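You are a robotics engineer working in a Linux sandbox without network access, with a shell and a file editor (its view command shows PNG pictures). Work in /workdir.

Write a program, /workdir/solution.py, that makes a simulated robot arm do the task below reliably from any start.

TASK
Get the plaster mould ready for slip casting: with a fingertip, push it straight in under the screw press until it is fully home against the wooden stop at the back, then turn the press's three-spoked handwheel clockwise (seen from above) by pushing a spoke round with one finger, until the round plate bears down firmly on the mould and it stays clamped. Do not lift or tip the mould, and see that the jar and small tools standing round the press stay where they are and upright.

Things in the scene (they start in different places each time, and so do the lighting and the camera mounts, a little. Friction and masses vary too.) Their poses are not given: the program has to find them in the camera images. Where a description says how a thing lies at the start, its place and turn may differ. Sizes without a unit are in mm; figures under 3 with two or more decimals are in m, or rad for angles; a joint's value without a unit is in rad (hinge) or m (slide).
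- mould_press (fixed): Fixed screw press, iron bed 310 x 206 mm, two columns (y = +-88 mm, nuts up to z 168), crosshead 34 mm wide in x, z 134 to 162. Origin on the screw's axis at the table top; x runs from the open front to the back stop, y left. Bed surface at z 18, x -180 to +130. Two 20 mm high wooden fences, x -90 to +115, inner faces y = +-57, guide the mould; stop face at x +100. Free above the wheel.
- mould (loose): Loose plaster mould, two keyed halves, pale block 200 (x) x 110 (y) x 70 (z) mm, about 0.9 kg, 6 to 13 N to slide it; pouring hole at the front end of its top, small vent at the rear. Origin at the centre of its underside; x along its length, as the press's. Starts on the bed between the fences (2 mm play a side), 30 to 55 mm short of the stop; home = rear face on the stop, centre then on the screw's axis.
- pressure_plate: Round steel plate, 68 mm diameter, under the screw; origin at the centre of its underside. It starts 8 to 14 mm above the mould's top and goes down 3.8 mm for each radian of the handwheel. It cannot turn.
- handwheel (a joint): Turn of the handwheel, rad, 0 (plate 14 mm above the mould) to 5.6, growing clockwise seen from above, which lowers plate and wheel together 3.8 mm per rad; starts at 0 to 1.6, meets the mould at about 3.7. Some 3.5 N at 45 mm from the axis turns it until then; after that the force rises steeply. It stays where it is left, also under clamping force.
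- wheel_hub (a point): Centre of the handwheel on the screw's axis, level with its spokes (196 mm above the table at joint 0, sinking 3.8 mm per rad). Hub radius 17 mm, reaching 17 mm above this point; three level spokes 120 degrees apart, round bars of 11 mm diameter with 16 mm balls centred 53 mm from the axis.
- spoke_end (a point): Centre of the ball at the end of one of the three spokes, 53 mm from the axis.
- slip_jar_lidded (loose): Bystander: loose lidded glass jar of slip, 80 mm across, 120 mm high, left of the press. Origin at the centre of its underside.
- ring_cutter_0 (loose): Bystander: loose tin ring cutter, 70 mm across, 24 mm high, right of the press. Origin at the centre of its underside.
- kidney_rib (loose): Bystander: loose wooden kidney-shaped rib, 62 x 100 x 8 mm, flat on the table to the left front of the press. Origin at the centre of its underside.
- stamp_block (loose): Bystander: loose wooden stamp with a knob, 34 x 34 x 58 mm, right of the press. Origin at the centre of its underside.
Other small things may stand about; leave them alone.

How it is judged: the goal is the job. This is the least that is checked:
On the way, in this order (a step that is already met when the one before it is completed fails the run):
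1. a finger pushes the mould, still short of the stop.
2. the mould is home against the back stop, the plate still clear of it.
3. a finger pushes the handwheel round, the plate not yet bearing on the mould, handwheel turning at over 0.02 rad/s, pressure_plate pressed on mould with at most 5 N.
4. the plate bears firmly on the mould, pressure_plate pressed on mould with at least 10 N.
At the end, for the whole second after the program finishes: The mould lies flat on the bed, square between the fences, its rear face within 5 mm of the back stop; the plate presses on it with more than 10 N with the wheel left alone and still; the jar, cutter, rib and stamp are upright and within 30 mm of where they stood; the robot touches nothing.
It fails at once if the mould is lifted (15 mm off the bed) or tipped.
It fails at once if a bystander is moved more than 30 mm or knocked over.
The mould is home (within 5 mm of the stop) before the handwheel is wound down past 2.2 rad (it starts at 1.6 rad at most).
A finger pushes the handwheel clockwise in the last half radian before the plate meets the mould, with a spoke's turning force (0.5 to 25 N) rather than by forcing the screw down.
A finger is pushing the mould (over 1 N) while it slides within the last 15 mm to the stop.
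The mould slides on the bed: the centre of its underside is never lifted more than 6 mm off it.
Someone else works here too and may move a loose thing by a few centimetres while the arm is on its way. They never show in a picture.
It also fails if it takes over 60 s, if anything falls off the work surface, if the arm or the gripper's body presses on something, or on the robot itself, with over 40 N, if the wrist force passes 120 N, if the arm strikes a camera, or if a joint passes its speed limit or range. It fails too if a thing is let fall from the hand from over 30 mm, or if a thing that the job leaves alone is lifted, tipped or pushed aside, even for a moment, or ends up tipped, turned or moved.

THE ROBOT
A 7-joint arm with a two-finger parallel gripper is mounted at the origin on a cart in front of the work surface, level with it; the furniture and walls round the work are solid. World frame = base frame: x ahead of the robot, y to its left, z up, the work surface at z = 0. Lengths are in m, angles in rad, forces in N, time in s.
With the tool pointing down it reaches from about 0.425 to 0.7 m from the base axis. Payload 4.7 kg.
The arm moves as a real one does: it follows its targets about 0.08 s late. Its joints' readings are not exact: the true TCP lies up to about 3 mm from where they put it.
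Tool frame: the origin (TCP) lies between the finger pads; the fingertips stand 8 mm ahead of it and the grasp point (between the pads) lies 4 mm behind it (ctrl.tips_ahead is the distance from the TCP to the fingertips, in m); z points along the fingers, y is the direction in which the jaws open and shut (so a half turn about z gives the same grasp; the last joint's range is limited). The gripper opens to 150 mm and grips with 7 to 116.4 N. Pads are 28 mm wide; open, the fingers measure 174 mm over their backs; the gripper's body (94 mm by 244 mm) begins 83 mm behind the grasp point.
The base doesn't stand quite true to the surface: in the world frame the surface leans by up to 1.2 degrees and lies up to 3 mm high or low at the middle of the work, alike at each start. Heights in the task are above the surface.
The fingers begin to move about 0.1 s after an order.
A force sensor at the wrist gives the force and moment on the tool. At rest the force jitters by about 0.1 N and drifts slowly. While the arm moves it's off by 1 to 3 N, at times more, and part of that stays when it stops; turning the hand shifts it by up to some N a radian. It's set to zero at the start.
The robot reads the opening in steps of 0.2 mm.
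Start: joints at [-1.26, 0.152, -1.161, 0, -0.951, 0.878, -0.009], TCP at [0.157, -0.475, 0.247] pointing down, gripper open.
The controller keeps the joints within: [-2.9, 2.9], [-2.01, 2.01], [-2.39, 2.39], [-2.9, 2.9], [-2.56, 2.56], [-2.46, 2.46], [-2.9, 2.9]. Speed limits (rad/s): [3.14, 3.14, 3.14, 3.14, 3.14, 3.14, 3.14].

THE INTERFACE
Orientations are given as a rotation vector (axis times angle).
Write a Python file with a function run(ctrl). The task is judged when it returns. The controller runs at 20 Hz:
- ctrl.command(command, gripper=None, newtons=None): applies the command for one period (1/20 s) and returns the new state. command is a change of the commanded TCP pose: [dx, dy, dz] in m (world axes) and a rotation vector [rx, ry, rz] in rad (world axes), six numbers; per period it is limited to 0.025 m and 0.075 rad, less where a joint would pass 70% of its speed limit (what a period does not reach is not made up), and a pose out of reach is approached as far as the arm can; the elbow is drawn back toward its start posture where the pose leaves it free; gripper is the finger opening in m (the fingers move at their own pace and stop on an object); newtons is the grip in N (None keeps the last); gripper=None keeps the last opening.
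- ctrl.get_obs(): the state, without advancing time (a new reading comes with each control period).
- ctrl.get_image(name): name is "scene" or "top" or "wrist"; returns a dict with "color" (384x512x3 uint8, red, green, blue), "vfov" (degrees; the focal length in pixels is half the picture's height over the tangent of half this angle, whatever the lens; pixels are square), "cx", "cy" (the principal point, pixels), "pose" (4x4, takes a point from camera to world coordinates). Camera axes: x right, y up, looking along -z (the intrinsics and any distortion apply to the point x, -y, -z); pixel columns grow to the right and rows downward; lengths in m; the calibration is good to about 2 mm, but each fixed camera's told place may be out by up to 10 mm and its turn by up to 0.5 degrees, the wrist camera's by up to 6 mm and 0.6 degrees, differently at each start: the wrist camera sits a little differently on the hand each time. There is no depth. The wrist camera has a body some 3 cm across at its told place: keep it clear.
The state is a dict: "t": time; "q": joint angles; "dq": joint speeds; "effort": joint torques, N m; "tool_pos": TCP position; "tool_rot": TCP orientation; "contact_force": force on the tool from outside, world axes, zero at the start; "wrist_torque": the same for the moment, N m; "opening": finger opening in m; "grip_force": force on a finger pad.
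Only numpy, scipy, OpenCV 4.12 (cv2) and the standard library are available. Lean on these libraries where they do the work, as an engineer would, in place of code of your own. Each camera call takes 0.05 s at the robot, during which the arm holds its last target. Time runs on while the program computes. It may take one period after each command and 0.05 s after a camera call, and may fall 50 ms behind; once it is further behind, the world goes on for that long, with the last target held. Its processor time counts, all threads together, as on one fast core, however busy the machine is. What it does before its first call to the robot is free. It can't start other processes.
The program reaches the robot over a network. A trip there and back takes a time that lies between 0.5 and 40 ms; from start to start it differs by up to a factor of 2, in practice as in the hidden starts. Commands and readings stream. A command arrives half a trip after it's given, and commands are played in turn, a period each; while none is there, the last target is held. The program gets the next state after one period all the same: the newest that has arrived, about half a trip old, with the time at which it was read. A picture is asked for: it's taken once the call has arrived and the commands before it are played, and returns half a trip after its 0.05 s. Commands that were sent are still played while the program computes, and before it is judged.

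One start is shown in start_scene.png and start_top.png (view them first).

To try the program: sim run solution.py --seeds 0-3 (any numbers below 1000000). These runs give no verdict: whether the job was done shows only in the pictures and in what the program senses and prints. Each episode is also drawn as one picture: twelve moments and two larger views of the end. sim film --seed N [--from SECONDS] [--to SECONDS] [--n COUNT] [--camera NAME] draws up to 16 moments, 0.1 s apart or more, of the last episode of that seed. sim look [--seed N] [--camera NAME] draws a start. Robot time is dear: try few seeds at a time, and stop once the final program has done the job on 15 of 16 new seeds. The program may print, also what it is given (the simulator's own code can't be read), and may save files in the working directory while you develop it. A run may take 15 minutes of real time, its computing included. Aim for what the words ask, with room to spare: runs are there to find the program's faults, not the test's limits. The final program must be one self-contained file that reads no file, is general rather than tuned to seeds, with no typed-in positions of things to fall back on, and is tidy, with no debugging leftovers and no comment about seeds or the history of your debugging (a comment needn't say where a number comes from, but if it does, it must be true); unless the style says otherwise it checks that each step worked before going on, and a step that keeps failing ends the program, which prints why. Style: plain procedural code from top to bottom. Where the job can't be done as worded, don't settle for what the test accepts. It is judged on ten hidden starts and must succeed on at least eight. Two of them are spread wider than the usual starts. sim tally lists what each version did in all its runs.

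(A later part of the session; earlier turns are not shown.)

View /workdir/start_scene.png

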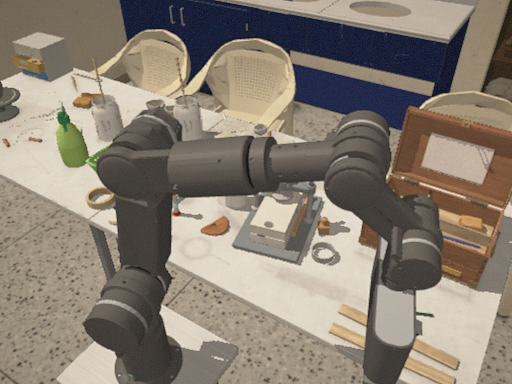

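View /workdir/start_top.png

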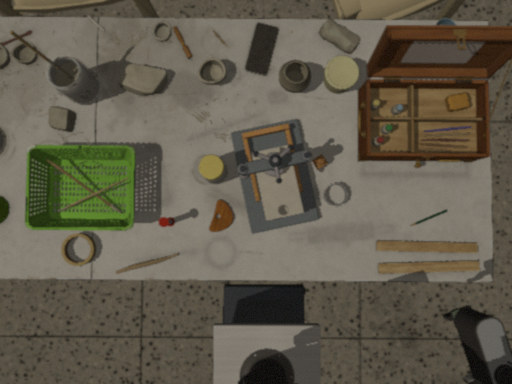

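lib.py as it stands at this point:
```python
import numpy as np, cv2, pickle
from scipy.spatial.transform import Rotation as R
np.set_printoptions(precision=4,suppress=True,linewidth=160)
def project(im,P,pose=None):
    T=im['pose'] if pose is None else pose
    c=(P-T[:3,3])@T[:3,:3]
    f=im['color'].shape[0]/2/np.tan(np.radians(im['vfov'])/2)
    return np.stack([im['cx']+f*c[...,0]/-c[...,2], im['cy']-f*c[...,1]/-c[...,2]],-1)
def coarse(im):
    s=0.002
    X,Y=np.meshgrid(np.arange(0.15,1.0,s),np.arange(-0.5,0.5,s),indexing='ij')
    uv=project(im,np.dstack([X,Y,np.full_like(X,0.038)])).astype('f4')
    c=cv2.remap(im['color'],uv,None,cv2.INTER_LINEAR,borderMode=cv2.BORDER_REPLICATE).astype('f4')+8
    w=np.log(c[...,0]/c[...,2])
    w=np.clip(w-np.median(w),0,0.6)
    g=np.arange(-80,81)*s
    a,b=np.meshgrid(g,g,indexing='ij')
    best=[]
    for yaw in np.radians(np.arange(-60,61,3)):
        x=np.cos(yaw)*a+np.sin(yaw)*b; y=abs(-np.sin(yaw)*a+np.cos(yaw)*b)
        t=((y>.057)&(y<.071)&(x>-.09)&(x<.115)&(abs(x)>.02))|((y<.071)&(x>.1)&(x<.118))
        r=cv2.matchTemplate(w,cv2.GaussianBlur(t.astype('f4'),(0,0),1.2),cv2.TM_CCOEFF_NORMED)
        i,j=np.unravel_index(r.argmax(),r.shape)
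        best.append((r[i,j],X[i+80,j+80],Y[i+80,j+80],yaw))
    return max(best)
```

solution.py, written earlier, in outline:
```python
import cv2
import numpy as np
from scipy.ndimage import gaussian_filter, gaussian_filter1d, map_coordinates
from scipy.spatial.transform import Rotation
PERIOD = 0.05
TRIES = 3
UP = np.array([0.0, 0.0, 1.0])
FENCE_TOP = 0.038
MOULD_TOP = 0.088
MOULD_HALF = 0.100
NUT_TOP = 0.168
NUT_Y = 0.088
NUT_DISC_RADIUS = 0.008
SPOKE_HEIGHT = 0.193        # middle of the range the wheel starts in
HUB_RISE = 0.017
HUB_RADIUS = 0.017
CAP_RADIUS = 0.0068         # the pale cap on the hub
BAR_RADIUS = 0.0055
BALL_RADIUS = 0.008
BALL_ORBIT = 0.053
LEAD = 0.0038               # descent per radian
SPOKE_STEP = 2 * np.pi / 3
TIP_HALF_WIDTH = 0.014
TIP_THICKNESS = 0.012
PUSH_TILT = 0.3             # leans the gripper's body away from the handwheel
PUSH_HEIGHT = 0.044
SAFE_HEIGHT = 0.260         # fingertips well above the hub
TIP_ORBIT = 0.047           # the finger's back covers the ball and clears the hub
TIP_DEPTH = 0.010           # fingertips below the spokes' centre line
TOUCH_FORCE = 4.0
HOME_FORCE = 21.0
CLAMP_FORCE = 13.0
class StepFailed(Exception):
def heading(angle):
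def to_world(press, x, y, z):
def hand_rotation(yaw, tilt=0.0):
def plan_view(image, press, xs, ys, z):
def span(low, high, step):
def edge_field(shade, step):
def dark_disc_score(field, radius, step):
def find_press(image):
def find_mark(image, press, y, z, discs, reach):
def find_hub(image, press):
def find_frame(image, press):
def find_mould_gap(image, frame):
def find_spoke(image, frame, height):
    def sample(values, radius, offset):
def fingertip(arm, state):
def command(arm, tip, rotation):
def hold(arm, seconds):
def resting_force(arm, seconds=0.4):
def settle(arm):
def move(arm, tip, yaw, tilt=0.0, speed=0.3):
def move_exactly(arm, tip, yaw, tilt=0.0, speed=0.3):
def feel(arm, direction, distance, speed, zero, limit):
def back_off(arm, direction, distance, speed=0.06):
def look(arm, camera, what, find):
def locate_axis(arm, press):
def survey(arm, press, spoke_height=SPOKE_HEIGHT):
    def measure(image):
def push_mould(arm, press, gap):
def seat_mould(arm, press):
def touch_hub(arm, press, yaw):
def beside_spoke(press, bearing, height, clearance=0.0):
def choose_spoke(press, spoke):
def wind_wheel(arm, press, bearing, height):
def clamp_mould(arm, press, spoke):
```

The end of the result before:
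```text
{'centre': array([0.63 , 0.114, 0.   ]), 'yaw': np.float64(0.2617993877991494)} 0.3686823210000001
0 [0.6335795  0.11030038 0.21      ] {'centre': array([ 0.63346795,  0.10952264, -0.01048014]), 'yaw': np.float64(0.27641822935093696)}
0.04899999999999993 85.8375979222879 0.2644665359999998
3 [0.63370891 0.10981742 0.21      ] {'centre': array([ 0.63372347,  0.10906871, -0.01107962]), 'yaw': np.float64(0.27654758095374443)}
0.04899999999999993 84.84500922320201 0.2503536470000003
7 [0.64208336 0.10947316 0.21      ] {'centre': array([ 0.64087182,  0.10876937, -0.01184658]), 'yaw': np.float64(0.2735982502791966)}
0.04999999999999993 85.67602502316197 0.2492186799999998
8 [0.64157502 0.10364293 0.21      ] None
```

```bash
cd /workdir; cat solution.py wrap.txt > dev.py; sim run dev.py --seeds 1; sim run dev.py --seeds 11
```

```text
seed 1: ran (48.43 s, 0.51 s of it while the program computed)
  peaks (forces smoothed over 0.04 s; joint_speed as a share of its limit): {'wrist_N': 29.87, 'joint_speed': 0.63}
  printed:
    the mould is 49.0 mm from the stop
    the mould stopped the finger 1.1 mm short of where the stop should
    the mould is home (seen 2.0 mm from the stop)
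    spokes 187.7 mm high, phase 70.0
    turned 3.15, gap 2.0, phase 29.0 expected 9.5
    d/run_28d74.pk
seed 1 drawn, picture: /workdir/pics/film_3_1.png
1 run
seed 11: ran (44.25 s, 0.48 s of it while the program computed)
  peaks (forces smoothed over 0.04 s; joint_speed as a share of its limit): {'wrist_N': 28.89, 'joint_speed': 0.5}
  printed:
    the mould is 53.0 mm from the stop
    the mould stopped the finger 0.1 mm short of where the stop should
    the mould is home (seen 1.0 mm from the stop)
    spokes 187.6 mm high, phase 33.2
    turned 2.54, gap 1.0, phase 29.0 expected 7.5
    d/run_fd042.pk
seed 11 drawn, picture: /workdir/pics/film_4_11.png
1 run
```

View /workdir/pics/film_3_1.png

```bash
cd /workdir; cat > plot.py <<'E'
from lib import *
import sys
rows=[]
for f in sys.argv[1:]:
    ims,log=pickle.load(open(f'd/run_{f}.pk','rb'))
    I=np.full((420,1800,3),255,'uint8');t=np.array([o['t'] for o in log]);F=np.array([o['contact_force'] for o in log])
    for v in range(-30,31,10): cv2.line(I,(0,210-v*6),(1800,210-v*6),(200,200,200))
    for s in range(0,60,5): cv2.line(I,(s*30,0),(s*30,420),(200,200,200));cv2.putText(I,str(s),(s*30,415),0,.5,(0,0,0))
    for v,c in ((np.hypot(F[:,0],F[:,1]),(0,0,255)),(F[:,2],(255,0,0)),(np.array([o['tool_pos'][2] for o in log])*100-34,(0,150,0))):
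        cv2.polylines(I,[np.c_[t*30,210-v*6].astype('i4')],False,c)
    rows.append(I);Q=np.array([o['q'] for o in log]);print(f,Q.min(0),Q.max(0))
cv2.imwrite('m.png',np.vstack(rows))
E
python3 plot.py 28d74 fd042
```

View /workdir/m.png

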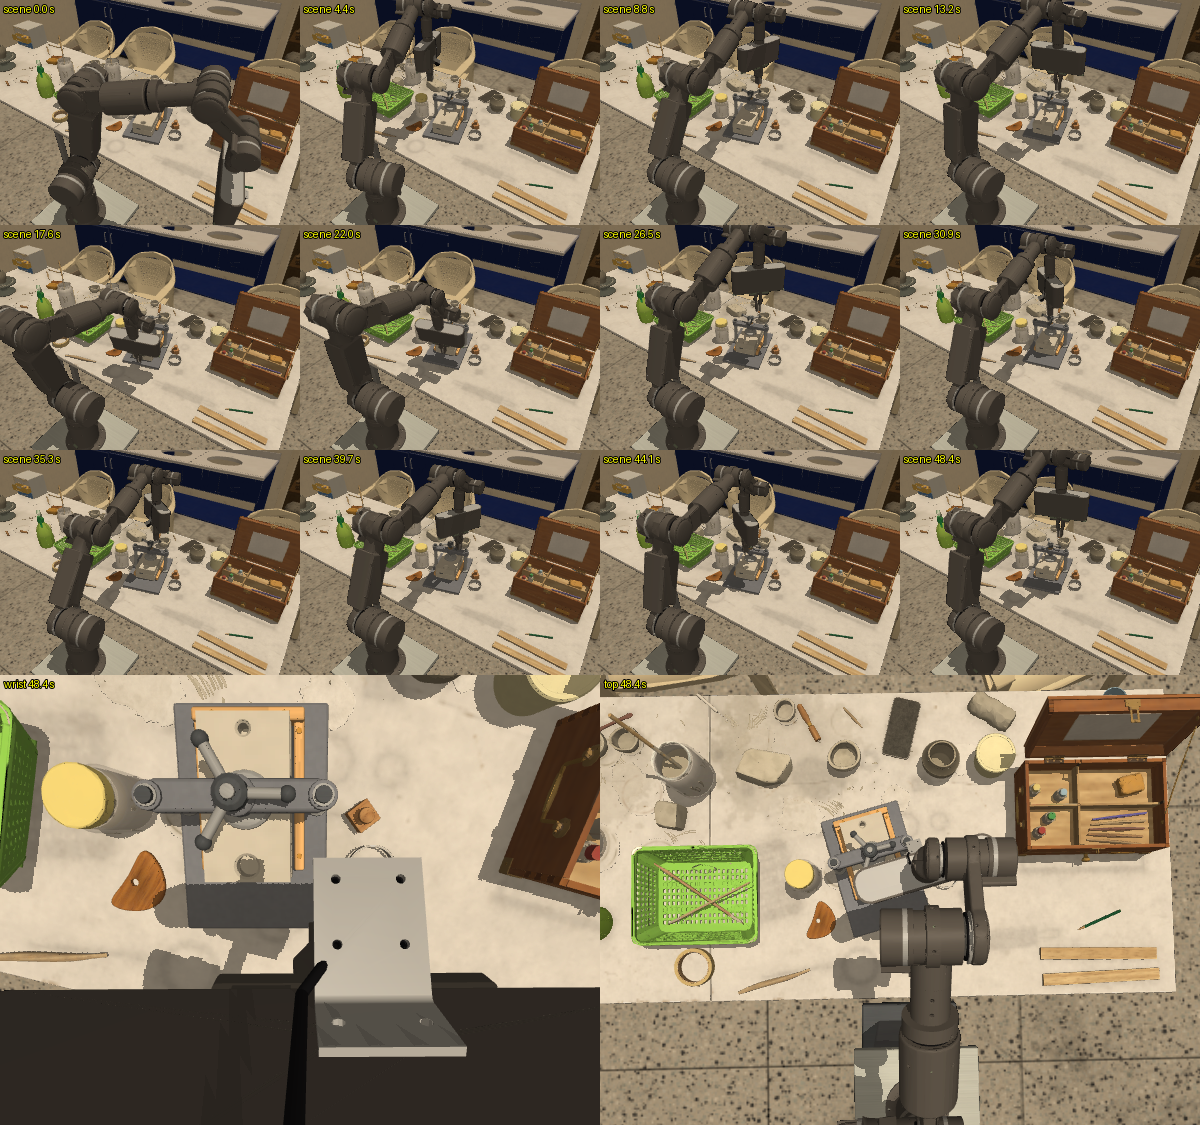

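```text
28d74 [-1.2657 -0.2788 -2.0009 -0.017  -1.0691  0.2626 -2.4128] [ 0.3282  0.7924 -0.4154  0.0798 -0.605   1.3222  1.6231]
fd042 [-1.2658 -0.5244 -2.1965 -0.118  -1.0612  0.2466 -2.5217] [ 0.1027  0.469  -0.7465  0.0063 -0.7859  1.0934  1.8699]
```

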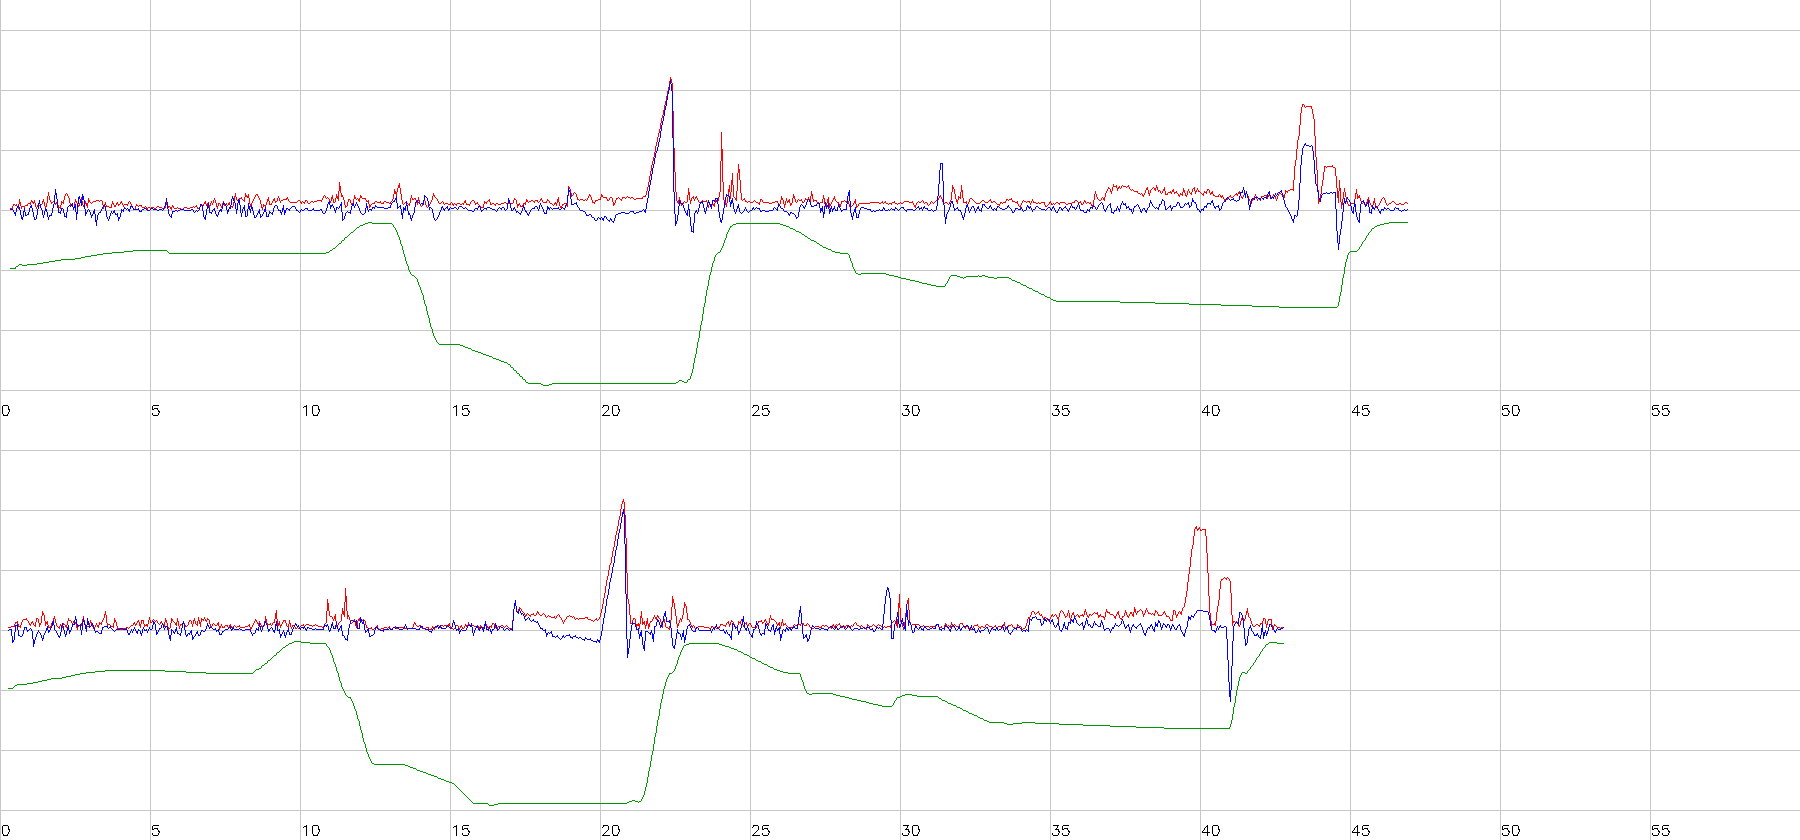

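```bash
cd /workdir; cat > t6.py <<'E'
from lib import *
import solution as S, sys
np.set_printoptions(precision=1)
ims,log=pickle.load(open(f'd/run_{sys.argv[1]}.pk','rb'))
p=S.find_press(ims[0]);h=[S.find_hub(ims[k],p) for k in (1,2)];p['centre']=np.mean(h,0)*[1,1,0];p['yaw']=S.find_frame(ims[3],p)['yaw']
print(p,(h[0]-h[1])*1000)
Rp=R.from_euler('z',p['yaw']).inv()
cmd=np.cumsum([o['cmd'][:3] for o in log],0);k=np.argmin([abs(o['t']-ims[3]['t']) for o in log]);cmd+=log[k]['tool_pos']-cmd[k]
for a,b,st in eval(sys.argv[2]):
  print()
  for o,c in list(zip(log,cmd))[::st]:
    if a<o['t']<b:
        r=R.from_rotvec(o['tool_rot']);tip=Rp.apply(o['tool_pos']+r.apply([0,0,.008])-p['centre'])*1000
        print('%.2f'%o['t'],'tip',tip,'r %.1f a %.1f'%(np.hypot(*tip[:2]),np.degrees(np.arctan2(tip[1],tip[0]))),'err',Rp.apply(c-o['tool_pos'])*1000,'F',Rp.apply(o['contact_force']),'Ftool',r.inv().apply(o['contact_force']),'M',r.inv().apply(o['wrist_torque'])*10,'eul',np.degrees((Rp*r*R.from_euler('y',np.pi)).as_euler('ZYX')), round(o['opening']*1000,1))
E
python3 t6.py 28d74 "[(17.8,23,3),(23.7,24.7,1),(35.5,42.8,8),(42.8,45,1)]"
```

```bash
cd /workdir; sim film --seed 1 --from 42.5 --to 45 --n 6 --camera wrist;  sim film --seed 1 --from 18 --to 24.5 --n 6 --camera scene
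```

```text
{'centre': array([0.6, 0.1, 0. ]), 'yaw': np.float64(0.2764182293509369)} [7.8 7.8 0. ]

17.91 tip [-184.3    0.2   43.6] r 184.3 a 179.9 err [-0.  -0.2  0.1] F [1.  1.2 0.4] Ftool [-1.   1.2 -0.1] M [-0.2  4.8  0.3] eul [  0.1 -17.2  -0. ] 0.4
18.06 tip [-184.     0.    42.3] r 184.0 a 180.0 err [ 3.3 -0.   1.4] F [1.6 1.1 0.7] Ftool [-1.7  1.1 -0.2] M [0.2 4.3 0.3] eul [  0.1 -17.1  -0. ] 0.4
18.21 tip [-183.     0.8   39.4] r 183.0 a 179.8 err [ 6.1 -0.7  4.4] F [ 0.   1.3 -0.5] Ftool [0.1 1.3 0.5] M [-0.1  5.9  0.1] eul [  0.  -16.8   0.1] 0.4
18.36 tip [-176.4    0.6   42.1] r 176.4 a 179.8 err [ 3.2 -0.6  1.7] F [0.6 0.9 0.4] Ftool [-0.7  0.9 -0.2] M [-0.1  4.8  0.1] eul [  0.  -17.2   0.1] 0.4
18.51 tip [-172.1    1.    43. ] r 172.1 a 179.7 err [ 2.6 -1.   0.8] F [0.1 1.2 0.3] Ftool [-0.2  1.2 -0.3] M [-0.2  5.   0.2] eul [  0.  -17.2   0.1] 0.4
18.66 tip [-168.1    0.9   43.4] r 168.1 a 179.7 err [ 2.4 -0.9  0.3] F [0.4 0.6 0.1] Ftool [-0.4  0.6  0. ] M [-0.   5.1  0.2] eul [  0.  -17.2   0.1] 0.4
18.81 tip [-164.3    0.4   43.6] r 164.3 a 179.9 err [ 2.4 -0.4  0.2] F [0.5 0.9 0.1] Ftool [-0.5  0.9  0. ] M [-0.1  5.   0.3] eul [  0.1 -17.2   0. ] 0.4
18.96 tip [-161.8    0.3   43.3] r 161.8 a 179.9 err [ 3.6 -0.3  0.4] F [-3.7  1.   3.6] Ftool [ 2.5  1.  -4.5] M [-0.4 10.7  0.2] eul [  0.1 -17.    0. ] 0.4
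19.11 tip [-157.7   -0.5   43.3] r 157.7 a -179.8 err [3.2 0.5 0.5] F [-2.4  1.   0.9] Ftool [ 2.   1.  -1.6] M [-0.5  9.6  0.1] eul [  0.  -17.1  -0. ] 0.4
19.26 tip [-154.    -0.9   43.2] r 154.0 a -179.7 err [3.2 0.9 0.5] F [-1.8 -0.1  0.6] Ftool [ 1.6 -0.1 -1.1] M [0.3 9.9 0.2] eul [ -0.  -17.1  -0. ] 0.4
19.41 tip [-150.1   -0.4   43.2] r 150.1 a -179.9 err [3.  0.4 0.5] F [-1.7  0.4 -0.1] Ftool [ 1.7  0.4 -0.4] M [0.2 9.9 0.3] eul [  0.  -17.1  -0. ] 0.4
19.56 tip [-146.2   -0.    43.3] r 146.2 a -180.0 err [2.9 0.  0.5] F [-1.5  0.7 -1. ] Ftool [1.7 0.7 0.5] M [-0.1 10.2  0.2] eul [  0.1 -17.1  -0. ] 0.4
19.71 tip [-142.4    0.1   43.3] r 142.4 a 179.9 err [ 2.8 -0.1  0.4] F [-2.1  0.5 -1. ] Ftool [2.3 0.5 0.3] M [-0.  10.3  0.3] eul [  0.1 -17.1  -0. ] 0.4
19.86 tip [-138.5    0.2   43.4] r 138.5 a 179.9 err [ 2.7 -0.2  0.4] F [-1.4  0.7 -1.8] Ftool [1.9 0.7 1.3] M [-0.1 10.4  0.3] eul [  0.1 -17.1  -0. ] 0.4
20.01 tip [-134.6    0.1   43.5] r 134.6 a 179.9 err [ 2.5 -0.1  0.2] F [-1.6  0.9 -1.6] Ftool [2.  0.9 1. ] M [-0.1 10.3  0.3] eul [  0.1 -17.2  -0. ] 0.4
20.16 tip [-130.8    0.1   43.6] r 130.8 a 180.0 err [ 2.5 -0.1  0.1] F [-1.5  1.4 -1.1] Ftool [1.8 1.4 0.6] M [-0.1 10.4  0.2] eul [  0.1 -17.2  -0. ] 0.4
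20.31 tip [-127.1    0.1   43.6] r 127.1 a 180.0 err [ 2.4 -0.1  0.1] F [-1.5  0.9 -2. ] Ftool [2.  0.9 1.4] M [-0.1 10.4  0.2] eul [  0.1 -17.2  -0. ] 0.4
20.46 tip [-123.4    0.    43.7] r 123.4 a 180.0 err [ 0.8 -0.   0. ] F [-0.3  0.8 -2. ] Ftool [0.9 0.8 1.9] M [-0.1  9.4  0.2] eul [  0.1 -17.2  -0. ] 0.4
20.61 tip [-122.2    0.    43.9] r 122.2 a 180.0 err [ 0.8 -0.  -0.1] F [-2.1  0.5 -0.6] Ftool [ 2.1  0.5 -0.1] M [-0.  10.5  0.2] eul [  0.1 -17.2  -0. ] 0.4
20.76 tip [-121.     0.    43.9] r 121.0 a 180.0 err [ 0.8 -0.  -0.1] F [-1.9  0.8 -0.4] Ftool [ 1.9  0.8 -0.2] M [-0.1 10.3  0.1] eul [  0.1 -17.2  -0. ] 0.4
20.91 tip [-119.8    0.    43.8] r 119.8 a 180.0 err [ 0.8 -0.  -0.1] F [-2.1  0.6 -0.7] Ftool [ 2.2  0.6 -0. ] M [-0.  10.   0.3] eul [  0.1 -17.2  -0. ] 0.4
21.06 tip [-118.6    0.    43.8] r 118.6 a 180.0 err [ 0.8 -0.  -0. ] F [-1.8  0.8 -0.2] Ftool [ 1.8  0.8 -0.4] M [-0.2 10.   0.1] eul [  0.1 -17.2  -0. ] 0.4
21.21 tip [-117.5    0.    43.8] r 117.5 a 180.0 err [ 0.8 -0.  -0. ] F [-1.7  0.9 -0.4] Ftool [ 1.8  0.9 -0.1] M [ 0.  10.1  0.1] eul [  0.1 -17.2  -0. ] 0.4
21.36 tip [-116.3    0.    43.7] r 116.3 a 180.0 err [ 0.8 -0.   0. ] F [-1.7  1.  -0.3] Ftool [ 1.7  1.  -0.2] M [-0.1 10.1  0.3] eul [  0.1 -17.2  -0. ] 0.4
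21.51 tip [-115.1    0.    43.8] r 115.1 a 180.0 err [ 0.8 -0.   0. ] F [-2.   1.  -0.4] Ftool [ 2.   1.  -0.2] M [-0.1 10.   0.1] eul [  0.1 -17.2  -0. ] 0.4
21.66 tip [-114.8    0.1   43.6] r 114.8 a 180.0 err [ 1.7 -0.1  0.1] F [-5.2  1.   3.7] Ftool [ 3.9  1.  -5.1] M [ 0.1 14.9  0.3] eul [  0.1 -17.1  -0. ] 0.4
21.81 tip [-114.7    0.1   43.6] r 114.7 a 180.0 err [ 2.7 -0.   0.2] F [-9.   1.1  7.8] Ftool [  6.3   1.1 -10.1] M [-0.8 20.   0.2] eul [  0.1 -16.9  -0. ] 0.4
21.96 tip [-114.6    0.    43.5] r 114.6 a 180.0 err [ 3.8 -0.   0.3] F [-12.4   1.8  11. ] Ftool [  8.7   1.8 -14.1] M [-1.8 25.   0.1] eul [  0.1 -16.8  -0. ] 0.4
22.11 tip [-114.6    0.    43.4] r 114.6 a 180.0 err [ 4.9 -0.   0.3] F [-15.8   2.4  15. ] Ftool [ 10.9   2.4 -18.9] M [-3.  29.6  0.3] eul [  0.2 -16.6  -0. ] 0.4
22.26 tip [-114.5   -0.    43.4] r 114.5 a -180.0 err [6.  0.  0.4] F [-19.1   2.8  19. ] Ftool [ 13.    2.9 -23.6] M [-4.3 34.7  0.2] eul [  0.3 -16.4  -0.1] 0.4
22.41 tip [-114.5   -0.    43.3] r 114.5 a -180.0 err [0.8 0.  0.4] F [-20.6   3.   19.2] Ftool [ 14.4   3.1 -24.2] M [-4.9 37.2  0.2] eul [  0.4 -16.3  -0.1] 0.4
22.56 tip [-114.7    0.4   44.8] r 114.7 a 179.8 err [-7.1 -0.4 -1. ] F [-1.3  1.  -2.2] Ftool [1.9 1.  1.7] M [-0.3 12.5  0.4] eul [  0.5 -17.   -0.2] 0.4
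22.71 tip [-118.8   -0.5   47.4] r 118.8 a -179.7 err [-11.3   0.5  -3.6] F [ 0.7 -0.1  1.1] Ftool [-1.  -0.1 -0.9] M [0.2 4.1 0.2] eul [  0.3 -17.7  -0.3] 0.4
22.86 tip [-131.2   -0.5   45.1] r 131.2 a -179.8 err [-1.8  0.4  3.7] F [-0.8  1.  -0.2] Ftool [ 0.8  1.  -0.1] M [-0.   7.2  0.3] eul [  0.2 -17.2  -0.2] 0.4

23.71 tip [-132.5    2.4  231.9] r 132.6 a 179.0 err [-0.4 -2.3 16.9] F [0.2 0.4 0.2] Ftool [-0.3  0.4 -0.1] M [-0.   4.9  0.1] eul [  0.  -17.3   0.3] 0.4
23.76 tip [-132.4    2.4  241.9] r 132.4 a 179.0 err [-0.5 -2.4 12.8] F [0.6 0.8 1.6] Ftool [-1.1  0.8 -1.3] M [-0.   4.7  0.2] eul [  0.1 -17.4   0.2] 0.4
23.81 tip [-132.2    2.4  250.4] r 132.3 a 179.0 err [-0.7 -2.3  8.1] F [ 0.1 -0.5  1.4] Ftool [-0.6 -0.5 -1.3] M [-0.1  4.7  0.1] eul [  0.1 -17.6   0.2] 0.4
23.86 tip [-132.2    2.3  256.8] r 132.2 a 179.0 err [-0.7 -2.3  3. ] F [-0.   1.8  1.9] Ftool [-0.5  1.8 -1.8] M [-0.2  4.6  0.2] eul [  0.1 -17.6   0.2] 0.4
23.91 tip [-132.3    1.9  260.7] r 132.3 a 179.2 err [ 0.4 -4.1  0.5] F [0.3 1.2 2. ] Ftool [-0.9  1.2 -1.8] M [-0.2  4.2  0.2] eul [  0.1 -17.7   0.1] 0.4
23.96 tip [-133.1    1.5  262. ] r 133.1 a 179.3 err [ 3.8 -9.8  3. ] F [-0.3  1.7  0.2] Ftool [ 0.3  1.7 -0.3] M [-0.4  6.   0.1] eul [  0.1 -17.3   0.1] 0.4
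24.01 tip [-133.2    1.   263. ] r 133.2 a 179.6 err [  7.8 -18.2   7.7] F [-2.1  2.7 -1.9] Ftool [2.6 2.7 1.3] M [-0.7  8.2  0.2] eul [  0.4 -16.2   0.2] 0.4
24.06 tip [-130.4   -0.4  266.5] r 130.4 a -179.8 err [  9.5 -27.6  10.9] F [-0.3 12.9 -2.1] Ftool [ 0.6 12.9  2.1] M [-11.3   5.2   0. ] eul [  0.9 -14.7   0.3] 0.4
24.11 tip [-126.   -10.6  272.7] r 126.4 a -175.2 err [ 10.1 -29.2  12.2] F [-1.5  1.1 -0.3] Ftool [ 1.5  1.1 -0.1] M [-0.1  5.5  0.1] eul [  1.2 -12.9   0.2] 0.4
24.16 tip [-120.7  -22.6  280. ] r 122.8 a -169.4 err [  9.8 -29.1  12.3] F [-0.8  1.3  1. ] Ftool [ 0.6  1.3 -1.1] M [-0.   3.4  0.2] eul [  1.1 -10.7   0.1] 0.4
24.21 tip [-115.9  -34.1  287.2] r 120.8 a -163.6 err [  9.4 -28.4  11.8] F [0.2 0.5 2.6] Ftool [-0.6  0.5 -2.5] M [-0.1  1.8  0.1] eul [ 1.1 -8.2  0.1] 0.4
24.26 tip [-111.3  -45.7  293.9] r 120.3 a -157.7 err [  8.5 -25.7  10.7] F [1.6 0.1 2.4] Ftool [-1.8  0.  -2.3] M [-0.1  1.8  0.2] eul [ 1.1 -5.6  0.1] 0.4
24.31 tip [-106.3  -57.2  299.8] r 120.7 a -151.7 err [  5.8 -20.3   8.6] F [ 3.7 -1.6  2.2] Ftool [-3.8 -1.7 -2. ] M [ 0.4 -0.3  0.2] eul [ 1.  -3.5  0.1] 0.4
24.36 tip [-101.6  -68.2  304.1] r 122.4 a -146.1 err [  2.  -11.5   5.6] F [ 1.6 -1.1  0.5] Ftool [-1.6 -1.1 -0.5] M [ 0.5 -0.3  0.2] eul [ 0.7 -2.   0.1] 0.4
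24.41 tip [-97.4 -78.6 306.5] r 125.2 a -141.1 err [-2.3 -1.2  3.3] F [ 5.8 -1.9  1.9] Ftool [-5.9 -1.9 -1.7] M [ 2.2 -4.3  0.2] eul [ 0.3 -1.2 -0.1] 0.4
24.46 tip [-98.7 -84.  307.1] r 129.6 a -139.6 err [-1.2  4.2  2.6] F [ 2.  -1.   0.4] Ftool [-2.  -1.  -0.4] M [ 0.9 -0.8  0.3] eul [-0.1 -0.5 -0.4] 0.4
24.51 tip [-99.2 -81.5 308.1] r 128.4 a -140.6 err [-0.7  1.7  1.7] F [ 1.3 -1.4 -0.6] Ftool [-1.3 -1.4  0.6] M [1.7 0.6 0.3] eul [-0.1 -0.2 -0.1] 0.4
24.56 tip [-99.6 -79.5 309.1] r 127.4 a -141.4 err [-0.3 -0.3  0.6] F [-0.5 -1.4 -0.1] Ftool [ 0.5 -1.4  0.1] M [ 2.8  0.8 -0. ] eul [ 0.1 -0.1 -0. ] 0.4
24.61 tip [-100.1  -77.5  309.7] r 126.6 a -142.3 err [ 0.2 -2.2  0. ] F [2.7 7.1 1. ] Ftool [-2.8  7.1 -1. ] M [-6.8 -2.  -0. ] eul [ 0.3 -0.   0.2] 0.4
24.66 tip [-101.2  -76.6  309.7] r 126.9 a -142.9 err [ 1.2 -3.1  0.1] F [ 1.9  5.7 -0.2] Ftool [-2.   5.7  0.2] M [-4.8 -1.4  0. ] eul [0.4 0.2 0.2] 0.4

35.61 tip [ 54.2 -15.1 178.9] r 56.2 a -15.5 err [-0.9 -1.3  0.6] F [-0.5  0.9 -0.2] Ftool [-1.  -0.2  0.2] M [0.2 0.2 0. ] eul [130.   -0.1   0. ] 0.4
36.01 tip [ 48.9 -20.  179.6] r 52.8 a -22.2 err [-1.2 -1.2 -0.1] F [-1.2  0.7 -0.1] Ftool [-1.3  0.5  0.1] M [-0.2  0.5  0.2] eul [130.  -0.  -0.] 0.4
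36.41 tip [ 45.  -23.7 179.5] r 50.9 a -27.7 err [-0.2 -1.2 -0.2] F [-0.1  0.5  0.2] Ftool [-0.4 -0.2 -0.2] M [ 0.4  0.2 -0. ] eul [129.1   0.1  -0.1] 0.4
36.81 tip [ 46.3 -24.7 179.3] r 52.5 a -28.1 err [-6.1 -7.2 -0.6] F [ 0.7  1.3 -0.1] Ftool [-0.8 -1.3  0.2] M [ 4.   2.2 -0.2] eul [121.3   0.6  -0.6] 0.4
37.21 tip [ 42.  -31.8 179. ] r 52.7 a -37.1 err [-8.1 -6.8 -0.9] F [ 4.   0.4 -0. ] Ftool [ 1.1 -3.9  0.1] M [ 8.   4.9 -0.4] eul [111.    0.6  -0.9] 0.4
37.61 tip [ 34.  -39.7 178.3] r 52.3 a -49.4 err [-7.6 -4.3 -0.9] F [3.8 1.5 0.5] Ftool [-0.8 -4.  -0.5] M [ 7.2  3.1 -0.2] eul [100.5   0.5  -0.9] 0.4
38.01 tip [ 25.5 -45.5 177.7] r 52.1 a -60.7 err [-7.3 -2.5 -1. ] F [ 2.3  1.  -0.1] Ftool [-1.  -2.3  0.2] M [ 6.5  1.2 -0.2] eul [90.1  0.3 -0.9] 0.4
38.41 tip [ 16.5 -49.3 177.1] r 52.0 a -71.5 err [-7.2 -1.  -1.1] F [3.  1.8 0.8] Ftool [-2.3 -2.7 -0.7] M [ 6.2 -0.2 -0.1] eul [79.7  0.1 -0.9] 0.4
38.81 tip [  7.2 -51.5 176.5] r 52.0 a -82.1 err [-7.   0.3 -1.3] F [3.7 0.6 1.4] Ftool [-1.8 -3.3 -1.3] M [ 5.8 -1.2 -0.1] eul [69.3 -0.  -0.9] 0.4
39.21 tip [ -2.1 -52.  176. ] r 52.0 a -92.3 err [-6.8  1.6 -1.4] F [2.5 1.8 0.8] Ftool [-2.8 -1.2 -0.8] M [ 5.6 -2.2  0. ] eul [58.9 -0.1 -0.9] 0.4
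39.61 tip [-11.3 -50.7 175.4] r 52.0 a -102.5 err [-6.5  2.8 -1.5] F [ 3.4 -0.1  1.2] Ftool [-2.2 -2.6 -1.2] M [ 5.6 -1.4 -0. ] eul [48.5 -0.2 -0.9] 0.4
40.01 tip [-19.8 -48.9 174.8] r 52.8 a -112.0 err [-6.3  5.  -1.6] F [ 2.8  0.5 -0.5] Ftool [-2.5 -1.3  0.5] M [ 4.7 -4.5  0.3] eul [37.9 -0.4 -0.8] 0.4
40.41 tip [-28.1 -44.8 174.1] r 52.9 a -122.1 err [-5.4  6.4 -1.6] F [ 2.9 -1.2  1.5] Ftool [-2.  -2.4 -1.5] M [ 5.6 -1.3  0. ] eul [27.5 -0.5 -0.7] 0.4
40.81 tip [-35.3 -39.6 173.5] r 53.1 a -131.7 err [-4.5  7.8 -1.6] F [ 1.3 -1.   1.4] Ftool [-0.9 -1.3 -1.4] M [ 5.6 -0.3 -0.1] eul [17.3 -0.5 -0.6] 0.4
41.21 tip [-41.1 -34.3 173. ] r 53.5 a -140.2 err [-3.8 10.1 -1.8] F [ 1.4 -2.3  1.5] Ftool [-1.1 -2.5 -1.4] M [ 5.4 -0.7  0.1] eul [ 6.9 -0.5 -0.8] 0.4
41.61 tip [-46.5 -26.4 172.2] r 53.5 a -150.4 err [-1.9 10.7 -1.8] F [ 0.7 -2.1  1.6] Ftool [-0.8 -2.1 -1.6] M [ 5.8  0.6 -0.1] eul [-3.4 -0.4 -0.7] 0.4
42.01 tip [-50.6 -17.3 171.5] r 53.5 a -161.1 err [ 0.1 10.6 -1.7] F [ 0.3 -1.6  1.8] Ftool [-0.6 -1.5 -1.8] M [ 5.5 -0.5 -0.1] eul [-13.7  -0.2  -0.7] 0.4
42.41 tip [-52.8  -8.1 170.7] r 53.4 a -171.2 err [ 1.9 10.6 -1.6] F [-1.2 -1.7  2.1] Ftool [ 0.3 -2.1 -2.1] M [ 5.9  1.2 -0.1] eul [-24.1  -0.1  -0.7] 0.4

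42.81 tip [-53.3   1.1 170.1] r 53.4 a 178.8 err [ 3.7 10.4 -1.6] F [-1.8 -1.   1.4] Ftool [ 0.9 -1.9 -1.4] M [ 7.   4.1 -0.2] eul [-34.3  -0.   -0.8] 0.4
42.86 tip [-53.3   2.3 170. ] r 53.4 a 177.6 err [ 4.  10.4 -1.6] F [-3.1 -1.2  0.6] Ftool [ 1.8 -2.8 -0.5] M [ 7.   4.  -0.4] eul [-35.6  -0.   -0.8] 0.4
42.91 tip [-53.3   3.4 169.9] r 53.4 a 176.3 err [ 4.2 10.4 -1.7] F [-2.6 -1.4  0.3] Ftool [ 1.2 -2.6 -0.3] M [ 7.1  4.1 -0.3] eul [-36.9  -0.   -0.8] 0.4
42.96 tip [-53.2   4.5 169.9] r 53.4 a 175.1 err [ 4.5 10.3 -1.7] F [-2.7 -1.7 -0.3] Ftool [ 1.1 -3.   0.3] M [ 7.2  4.  -0.2] eul [-38.2  -0.   -0.8] 0.4
43.01 tip [-53.1   5.6 169.8] r 53.4 a 173.9 err [ 4.7 10.3 -1.7] F [-2.8 -2.  -0.8] Ftool [ 0.9 -3.3  0.8] M [ 7.3  3.8 -0.3] eul [-39.5  -0.1  -0.8] 0.4
43.06 tip [-53.    6.8 169.7] r 53.4 a 172.7 err [ 5.  10.3 -1.7] F [-3.  -1.9 -1.2] Ftool [ 1.  -3.3  1.3] M [ 7.2  3.3 -0.3] eul [-40.8  -0.1  -0.8] 0.4
43.11 tip [-52.9   7.8 169.7] r 53.5 a 171.6 err [ 5.3 10.3 -1.8] F [-3.2 -0.7 -2. ] Ftool [ 2.  -2.6  2.1] M [ 8.1  2.8 -0.3] eul [-42.1  -0.1  -0.8] 0.4
43.16 tip [-53.1   8.3 169.6] r 53.7 a 171.1 err [ 5.9 10.9 -1.8] F [-4.5 -5.1 -0.9] Ftool [-0.3 -6.8  1. ] M [17.5 -1.1 -0.4] eul [-43.4  -0.1  -0.8] 0.4
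43.21 tip [-53.3   8.5 169.6] r 54.0 a 171.0 err [ 6.6 11.8 -1.8] F [-5.9 -6.7 -1.1] Ftool [-0.5 -8.9  1.3] M [22.7 -1.9 -0.6] eul [-44.8  -0.1  -0.9] 0.4
43.26 tip [-53.6   8.6 169.6] r 54.3 a 170.9 err [ 7.3 12.7 -1.9] F [-7.3 -8.5 -0.8] Ftool [ -1.1 -11.2   1. ] M [27.3 -2.2 -0.7] eul [-46.1  -0.1  -0.9] 0.4
43.31 tip [-53.8   8.8 169.5] r 54.5 a 170.7 err [ 8.  13.5 -1.9] F [-8.5 -9.4  2.3] Ftool [ -1.2 -12.7  -2.1] M [31.5 -3.1 -0.7] eul [-47.4  -0.1  -1. ] 0.4
43.36 tip [-54.1   9.  169.4] r 54.8 a 170.6 err [ 8.8 14.4 -1.9] F [-10.7 -11.3   6.6] Ftool [ -1.5 -15.7  -6.3] M [36.5 -3.  -1. ] eul [-48.8  -0.2  -1.1] 0.4
43.41 tip [-54.4   9.2 169.3] r 55.1 a 170.4 err [ 9.1 14.2 -1.8] F [-11.6 -13.1   9.9] Ftool [ -2.6 -17.5  -9.5] M [39.7 -5.5 -0.6] eul [-50.1  -0.2  -1.1] 0.4
43.46 tip [-54.5   9.3 169.3] r 55.3 a 170.4 err [ 9.2 14.1 -1.7] F [-11.8 -13.   10.5] Ftool [ -2.7 -17.5 -10.2] M [40.7 -6.8 -0.7] eul [-50.9  -0.2  -1.2] 0.4
43.51 tip [-54.6   9.3 169.2] r 55.4 a 170.4 err [ 9.3 14.1 -1.7] F [-11.3 -12.7  11. ] Ftool [ -2.9 -17.  -10.7] M [39.9 -5.8 -0.8] eul [-51.1  -0.2  -1.2] 0.4
43.56 tip [-54.6   9.3 169.2] r 55.4 a 170.4 err [ 9.3 14.  -1.7] F [-11.4 -13.   10.7] Ftool [ -3.  -17.3 -10.3] M [40.1 -6.  -0.9] eul [-51.2  -0.2  -1.2] 0.4
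43.61 tip [-54.6   9.3 169.2] r 55.4 a 170.3 err [ 9.3 14.  -1.7] F [-11.2 -13.   10.8] Ftool [ -3.1 -17.1 -10.4] M [40.1 -5.7 -0.8] eul [-51.2  -0.2  -1.2] 0.4
43.66 tip [-54.6   9.3 169.2] r 55.4 a 170.3 err [ 9.3 14.  -1.7] F [-11.2 -13.   10.7] Ftool [ -3.1 -17.1 -10.3] M [39.9 -5.8 -0.8] eul [-51.3  -0.2  -1.2] 0.4
43.71 tip [-54.6   9.3 169.3] r 55.4 a 170.3 err [ 7.5 12.5 -1.7] F [-11.2 -13.1  10.7] Ftool [ -3.2 -17.2 -10.3] M [40.1 -5.8 -0.8] eul [-51.3  -0.2  -1.2] 0.4
43.76 tip [-54.7   9.3 169.2] r 55.4 a 170.3 err [ 5.7 11.  -1.7] F [-10.  -13.   10.6] Ftool [ -3.9 -16.2 -10.3] M [37.5 -7.8 -0.7] eul [-51.3  -0.2  -1.2] 0.4
43.81 tip [-54.7   9.3 169.4] r 55.5 a 170.4 err [ 3.9  9.5 -1.8] F [ -7.1 -12.9   7.6] Ftool [ -5.6 -13.8  -7.3] M [ 32.8 -11.   -0.4] eul [-51.2  -0.2  -1.2] 0.4
43.86 tip [-54.7   9.1 169.4] r 55.5 a 170.5 err [ 2.1  8.1 -1.9] F [-4.8 -8.7  4.6] Ftool [-3.8 -9.3 -4.4] M [22.5 -7.  -0.1] eul [-51.1  -0.3  -1. ] 0.4
43.91 tip [-54.8   8.9 169.4] r 55.5 a 170.7 err [ 0.3  6.8 -1.9] F [-2.8 -4.9  3.8] Ftool [-2.1 -5.3 -3.8] M [12.8 -3.8 -0.1] eul [-51.   -0.4  -0.9] 0.4
43.96 tip [-55.    8.5 169.4] r 55.7 a 171.2 err [ 0.6  7.2 -1.9] F [-0.2 -1.1  2.2] Ftool [-0.7 -0.9 -2.2] M [ 3.3 -0.7 -0.1] eul [-50.9  -0.5  -0.7] 0.4
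44.01 tip [-55.2   8.8 169.2] r 55.9 a 170.9 err [ 0.7  6.9 -1.7] F [-0.2 -1.9  1.4] Ftool [-1.4 -1.4 -1.4] M [ 3.7 -2.9  0.2] eul [-50.8  -0.5  -0.6] 0.4
44.06 tip [-55.3   9.1 169. ] r 56.0 a 170.7 err [ 0.8  6.7 -1.5] F [-0.5 -3.4  2.4] Ftool [-2.4 -2.6 -2.4] M [ 7.6 -5.7  0.2] eul [-50.8  -0.5  -0.5] 0.4
44.11 tip [-55.3   9.2 168.9] r 56.1 a 170.6 err [ 0.9  6.5 -1.4] F [-0.9 -5.4  2.7] Ftool [-3.6 -4.1 -2.6] M [10.1 -7.8  0.2] eul [-50.8  -0.4  -0.5] 0.4
44.16 tip [-55.3   9.3 168.9] r 56.1 a 170.5 err [ 0.9  6.5 -1.4] F [-1.1 -7.3  2.8] Ftool [-4.9 -5.5 -2.7] M [ 13.5 -10.7   0.2] eul [-50.8  -0.4  -0.5] 0.4
44.21 tip [-55.3   9.3 168.9] r 56.1 a 170.5 err [ 0.9  6.5 -1.4] F [-1.  -7.   2.9] Ftool [-4.8 -5.2 -2.8] M [ 13.4 -10.6   0.2] eul [-50.8  -0.4  -0.5] 0.4
44.26 tip [-55.3   9.3 168.9] r 56.1 a 170.5 err [ 0.9  6.4 -1.4] F [-1.  -7.1  2.8] Ftool [-4.9 -5.3 -2.7] M [ 13.4 -10.7   0.3] eul [-50.8  -0.4  -0.5] 0.4
44.31 tip [-55.3   9.3 168.9] r 56.1 a 170.5 err [ 0.9  6.4 -1.4] F [-1.  -7.1  2.8] Ftool [-4.9 -5.3 -2.7] M [ 13.5 -10.8   0.3] eul [-50.8  -0.4  -0.5] 0.4
44.36 tip [-55.3   9.3 168.9] r 56.1 a 170.5 err [ 0.9  6.5 -1.4] F [-1.  -7.2  2.9] Ftool [-5.  -5.3 -2.9] M [ 13.2 -10.7   0.2] eul [-50.8  -0.4  -0.5] 0.4
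44.41 tip [-55.3   9.3 168.9] r 56.1 a 170.5 err [ 0.9  6.4 -1.4] F [-1.  -7.3  2.8] Ftool [-5.  -5.4 -2.7] M [ 13.3 -10.9   0.2] eul [-50.8  -0.4  -0.5] 0.4
44.46 tip [-55.3   9.3 168.9] r 56.1 a 170.5 err [0.9 6.4 1.3] F [-0.9 -7.1  2.9] Ftool [-5.  -5.2 -2.8] M [ 13.1 -10.7   0.3] eul [-50.8  -0.4  -0.5] 0.4
44.51 tip [-55.4   9.3 168.9] r 56.1 a 170.5 err [0.9 6.4 8.4] F [-0.1 -6.9  2.9] Ftool [-5.3 -4.5 -2.8] M [ 12.2 -11.7   0.2] eul [-50.8  -0.4  -0.5] 0.4
44.56 tip [-56.2  10.  169.2] r 57.1 a 169.9 err [ 1.7  5.7 18.7] F [ 1.3 -4.4 -2.4] Ftool [-4.2 -1.8  2.5] M [ 5.8 -6.5  0.3] eul [-51.1  -0.2  -0.6] 0.4
44.61 tip [-58.6  13.2 173.4] r 60.1 a 167.3 err [ 4.1  2.6 27.3] F [ 0.6 -1.1 -6.6] Ftool [-1.3 -0.1  6.6] M [ 4.6 -3.6  0.3] eul [-51.3   0.3  -0.7] 0.4
44.66 tip [-59.8  16.5 184.1] r 62.0 a 164.6 err [ 5.3 -0.7 30.5] F [-2.7  4.1 -4.8] Ftool [4.8 0.5 4.8] M [-0.4  4.2 -0.1] eul [-51.2   0.7  -0.5] 0.4
44.71 tip [-56.9  17.  198.6] r 59.4 a 163.3 err [ 2.4 -1.2 29.9] F [-0.1  0.3 -2.5] Ftool [0.2 0.1 2.5] M [-0.2 -0.7  0.1] eul [-51.1   0.4  -0.2] 0.4
44.76 tip [-54.6  17.4 214.3] r 57.3 a 162.3 err [ 0.2 -1.6 27.1] F [ 0.8 -0.9 -1.1] Ftool [-1.2  0.   1.1] M [-0.1 -0.9  0.1] eul [-51.1   0.1   0.1] 0.4
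44.81 tip [-53.7  17.7 229.7] r 56.5 a 161.8 err [-0.7 -1.8 22.3] F [ 3.5 -0.5  2. ] Ftool [-2.6  2.4 -2. ] M [-0.4  0.2  0.1] eul [-51.   -0.1   0.3] 0.4
44.86 tip [-53.4  17.6 243. ] r 56.3 a 161.7 err [-0.9 -1.8 16.1] F [ 2.2 -1.4  1.1] Ftool [-2.5  0.9 -1.1] M [-0.5  0.3  0.1] eul [-51.   -0.2   0.4] 0.4
44.91 tip [-53.6  17.5 253.3] r 56.4 a 161.9 err [-0.8 -1.7  8.4] F [ 1.2 -0.2  2. ] Ftool [-0.9  0.8 -2. ] M [-0.2 -0.   0.1] eul [-51.   -0.2   0.4] 0.4
44.96 tip [-54.   17.4 260. ] r 56.8 a 162.1 err [-0.7 -2.4  2.1] F [ 0.6 -0.3  1.8] Ftool [-0.6  0.3 -1.8] M [-0.1 -0.2  0.3] eul [-51.   -0.2   0.4] 0.4
```

```text
picture: /workdir/pics/part_0_1.png
picture: /workdir/pics/part_1_1.png
```

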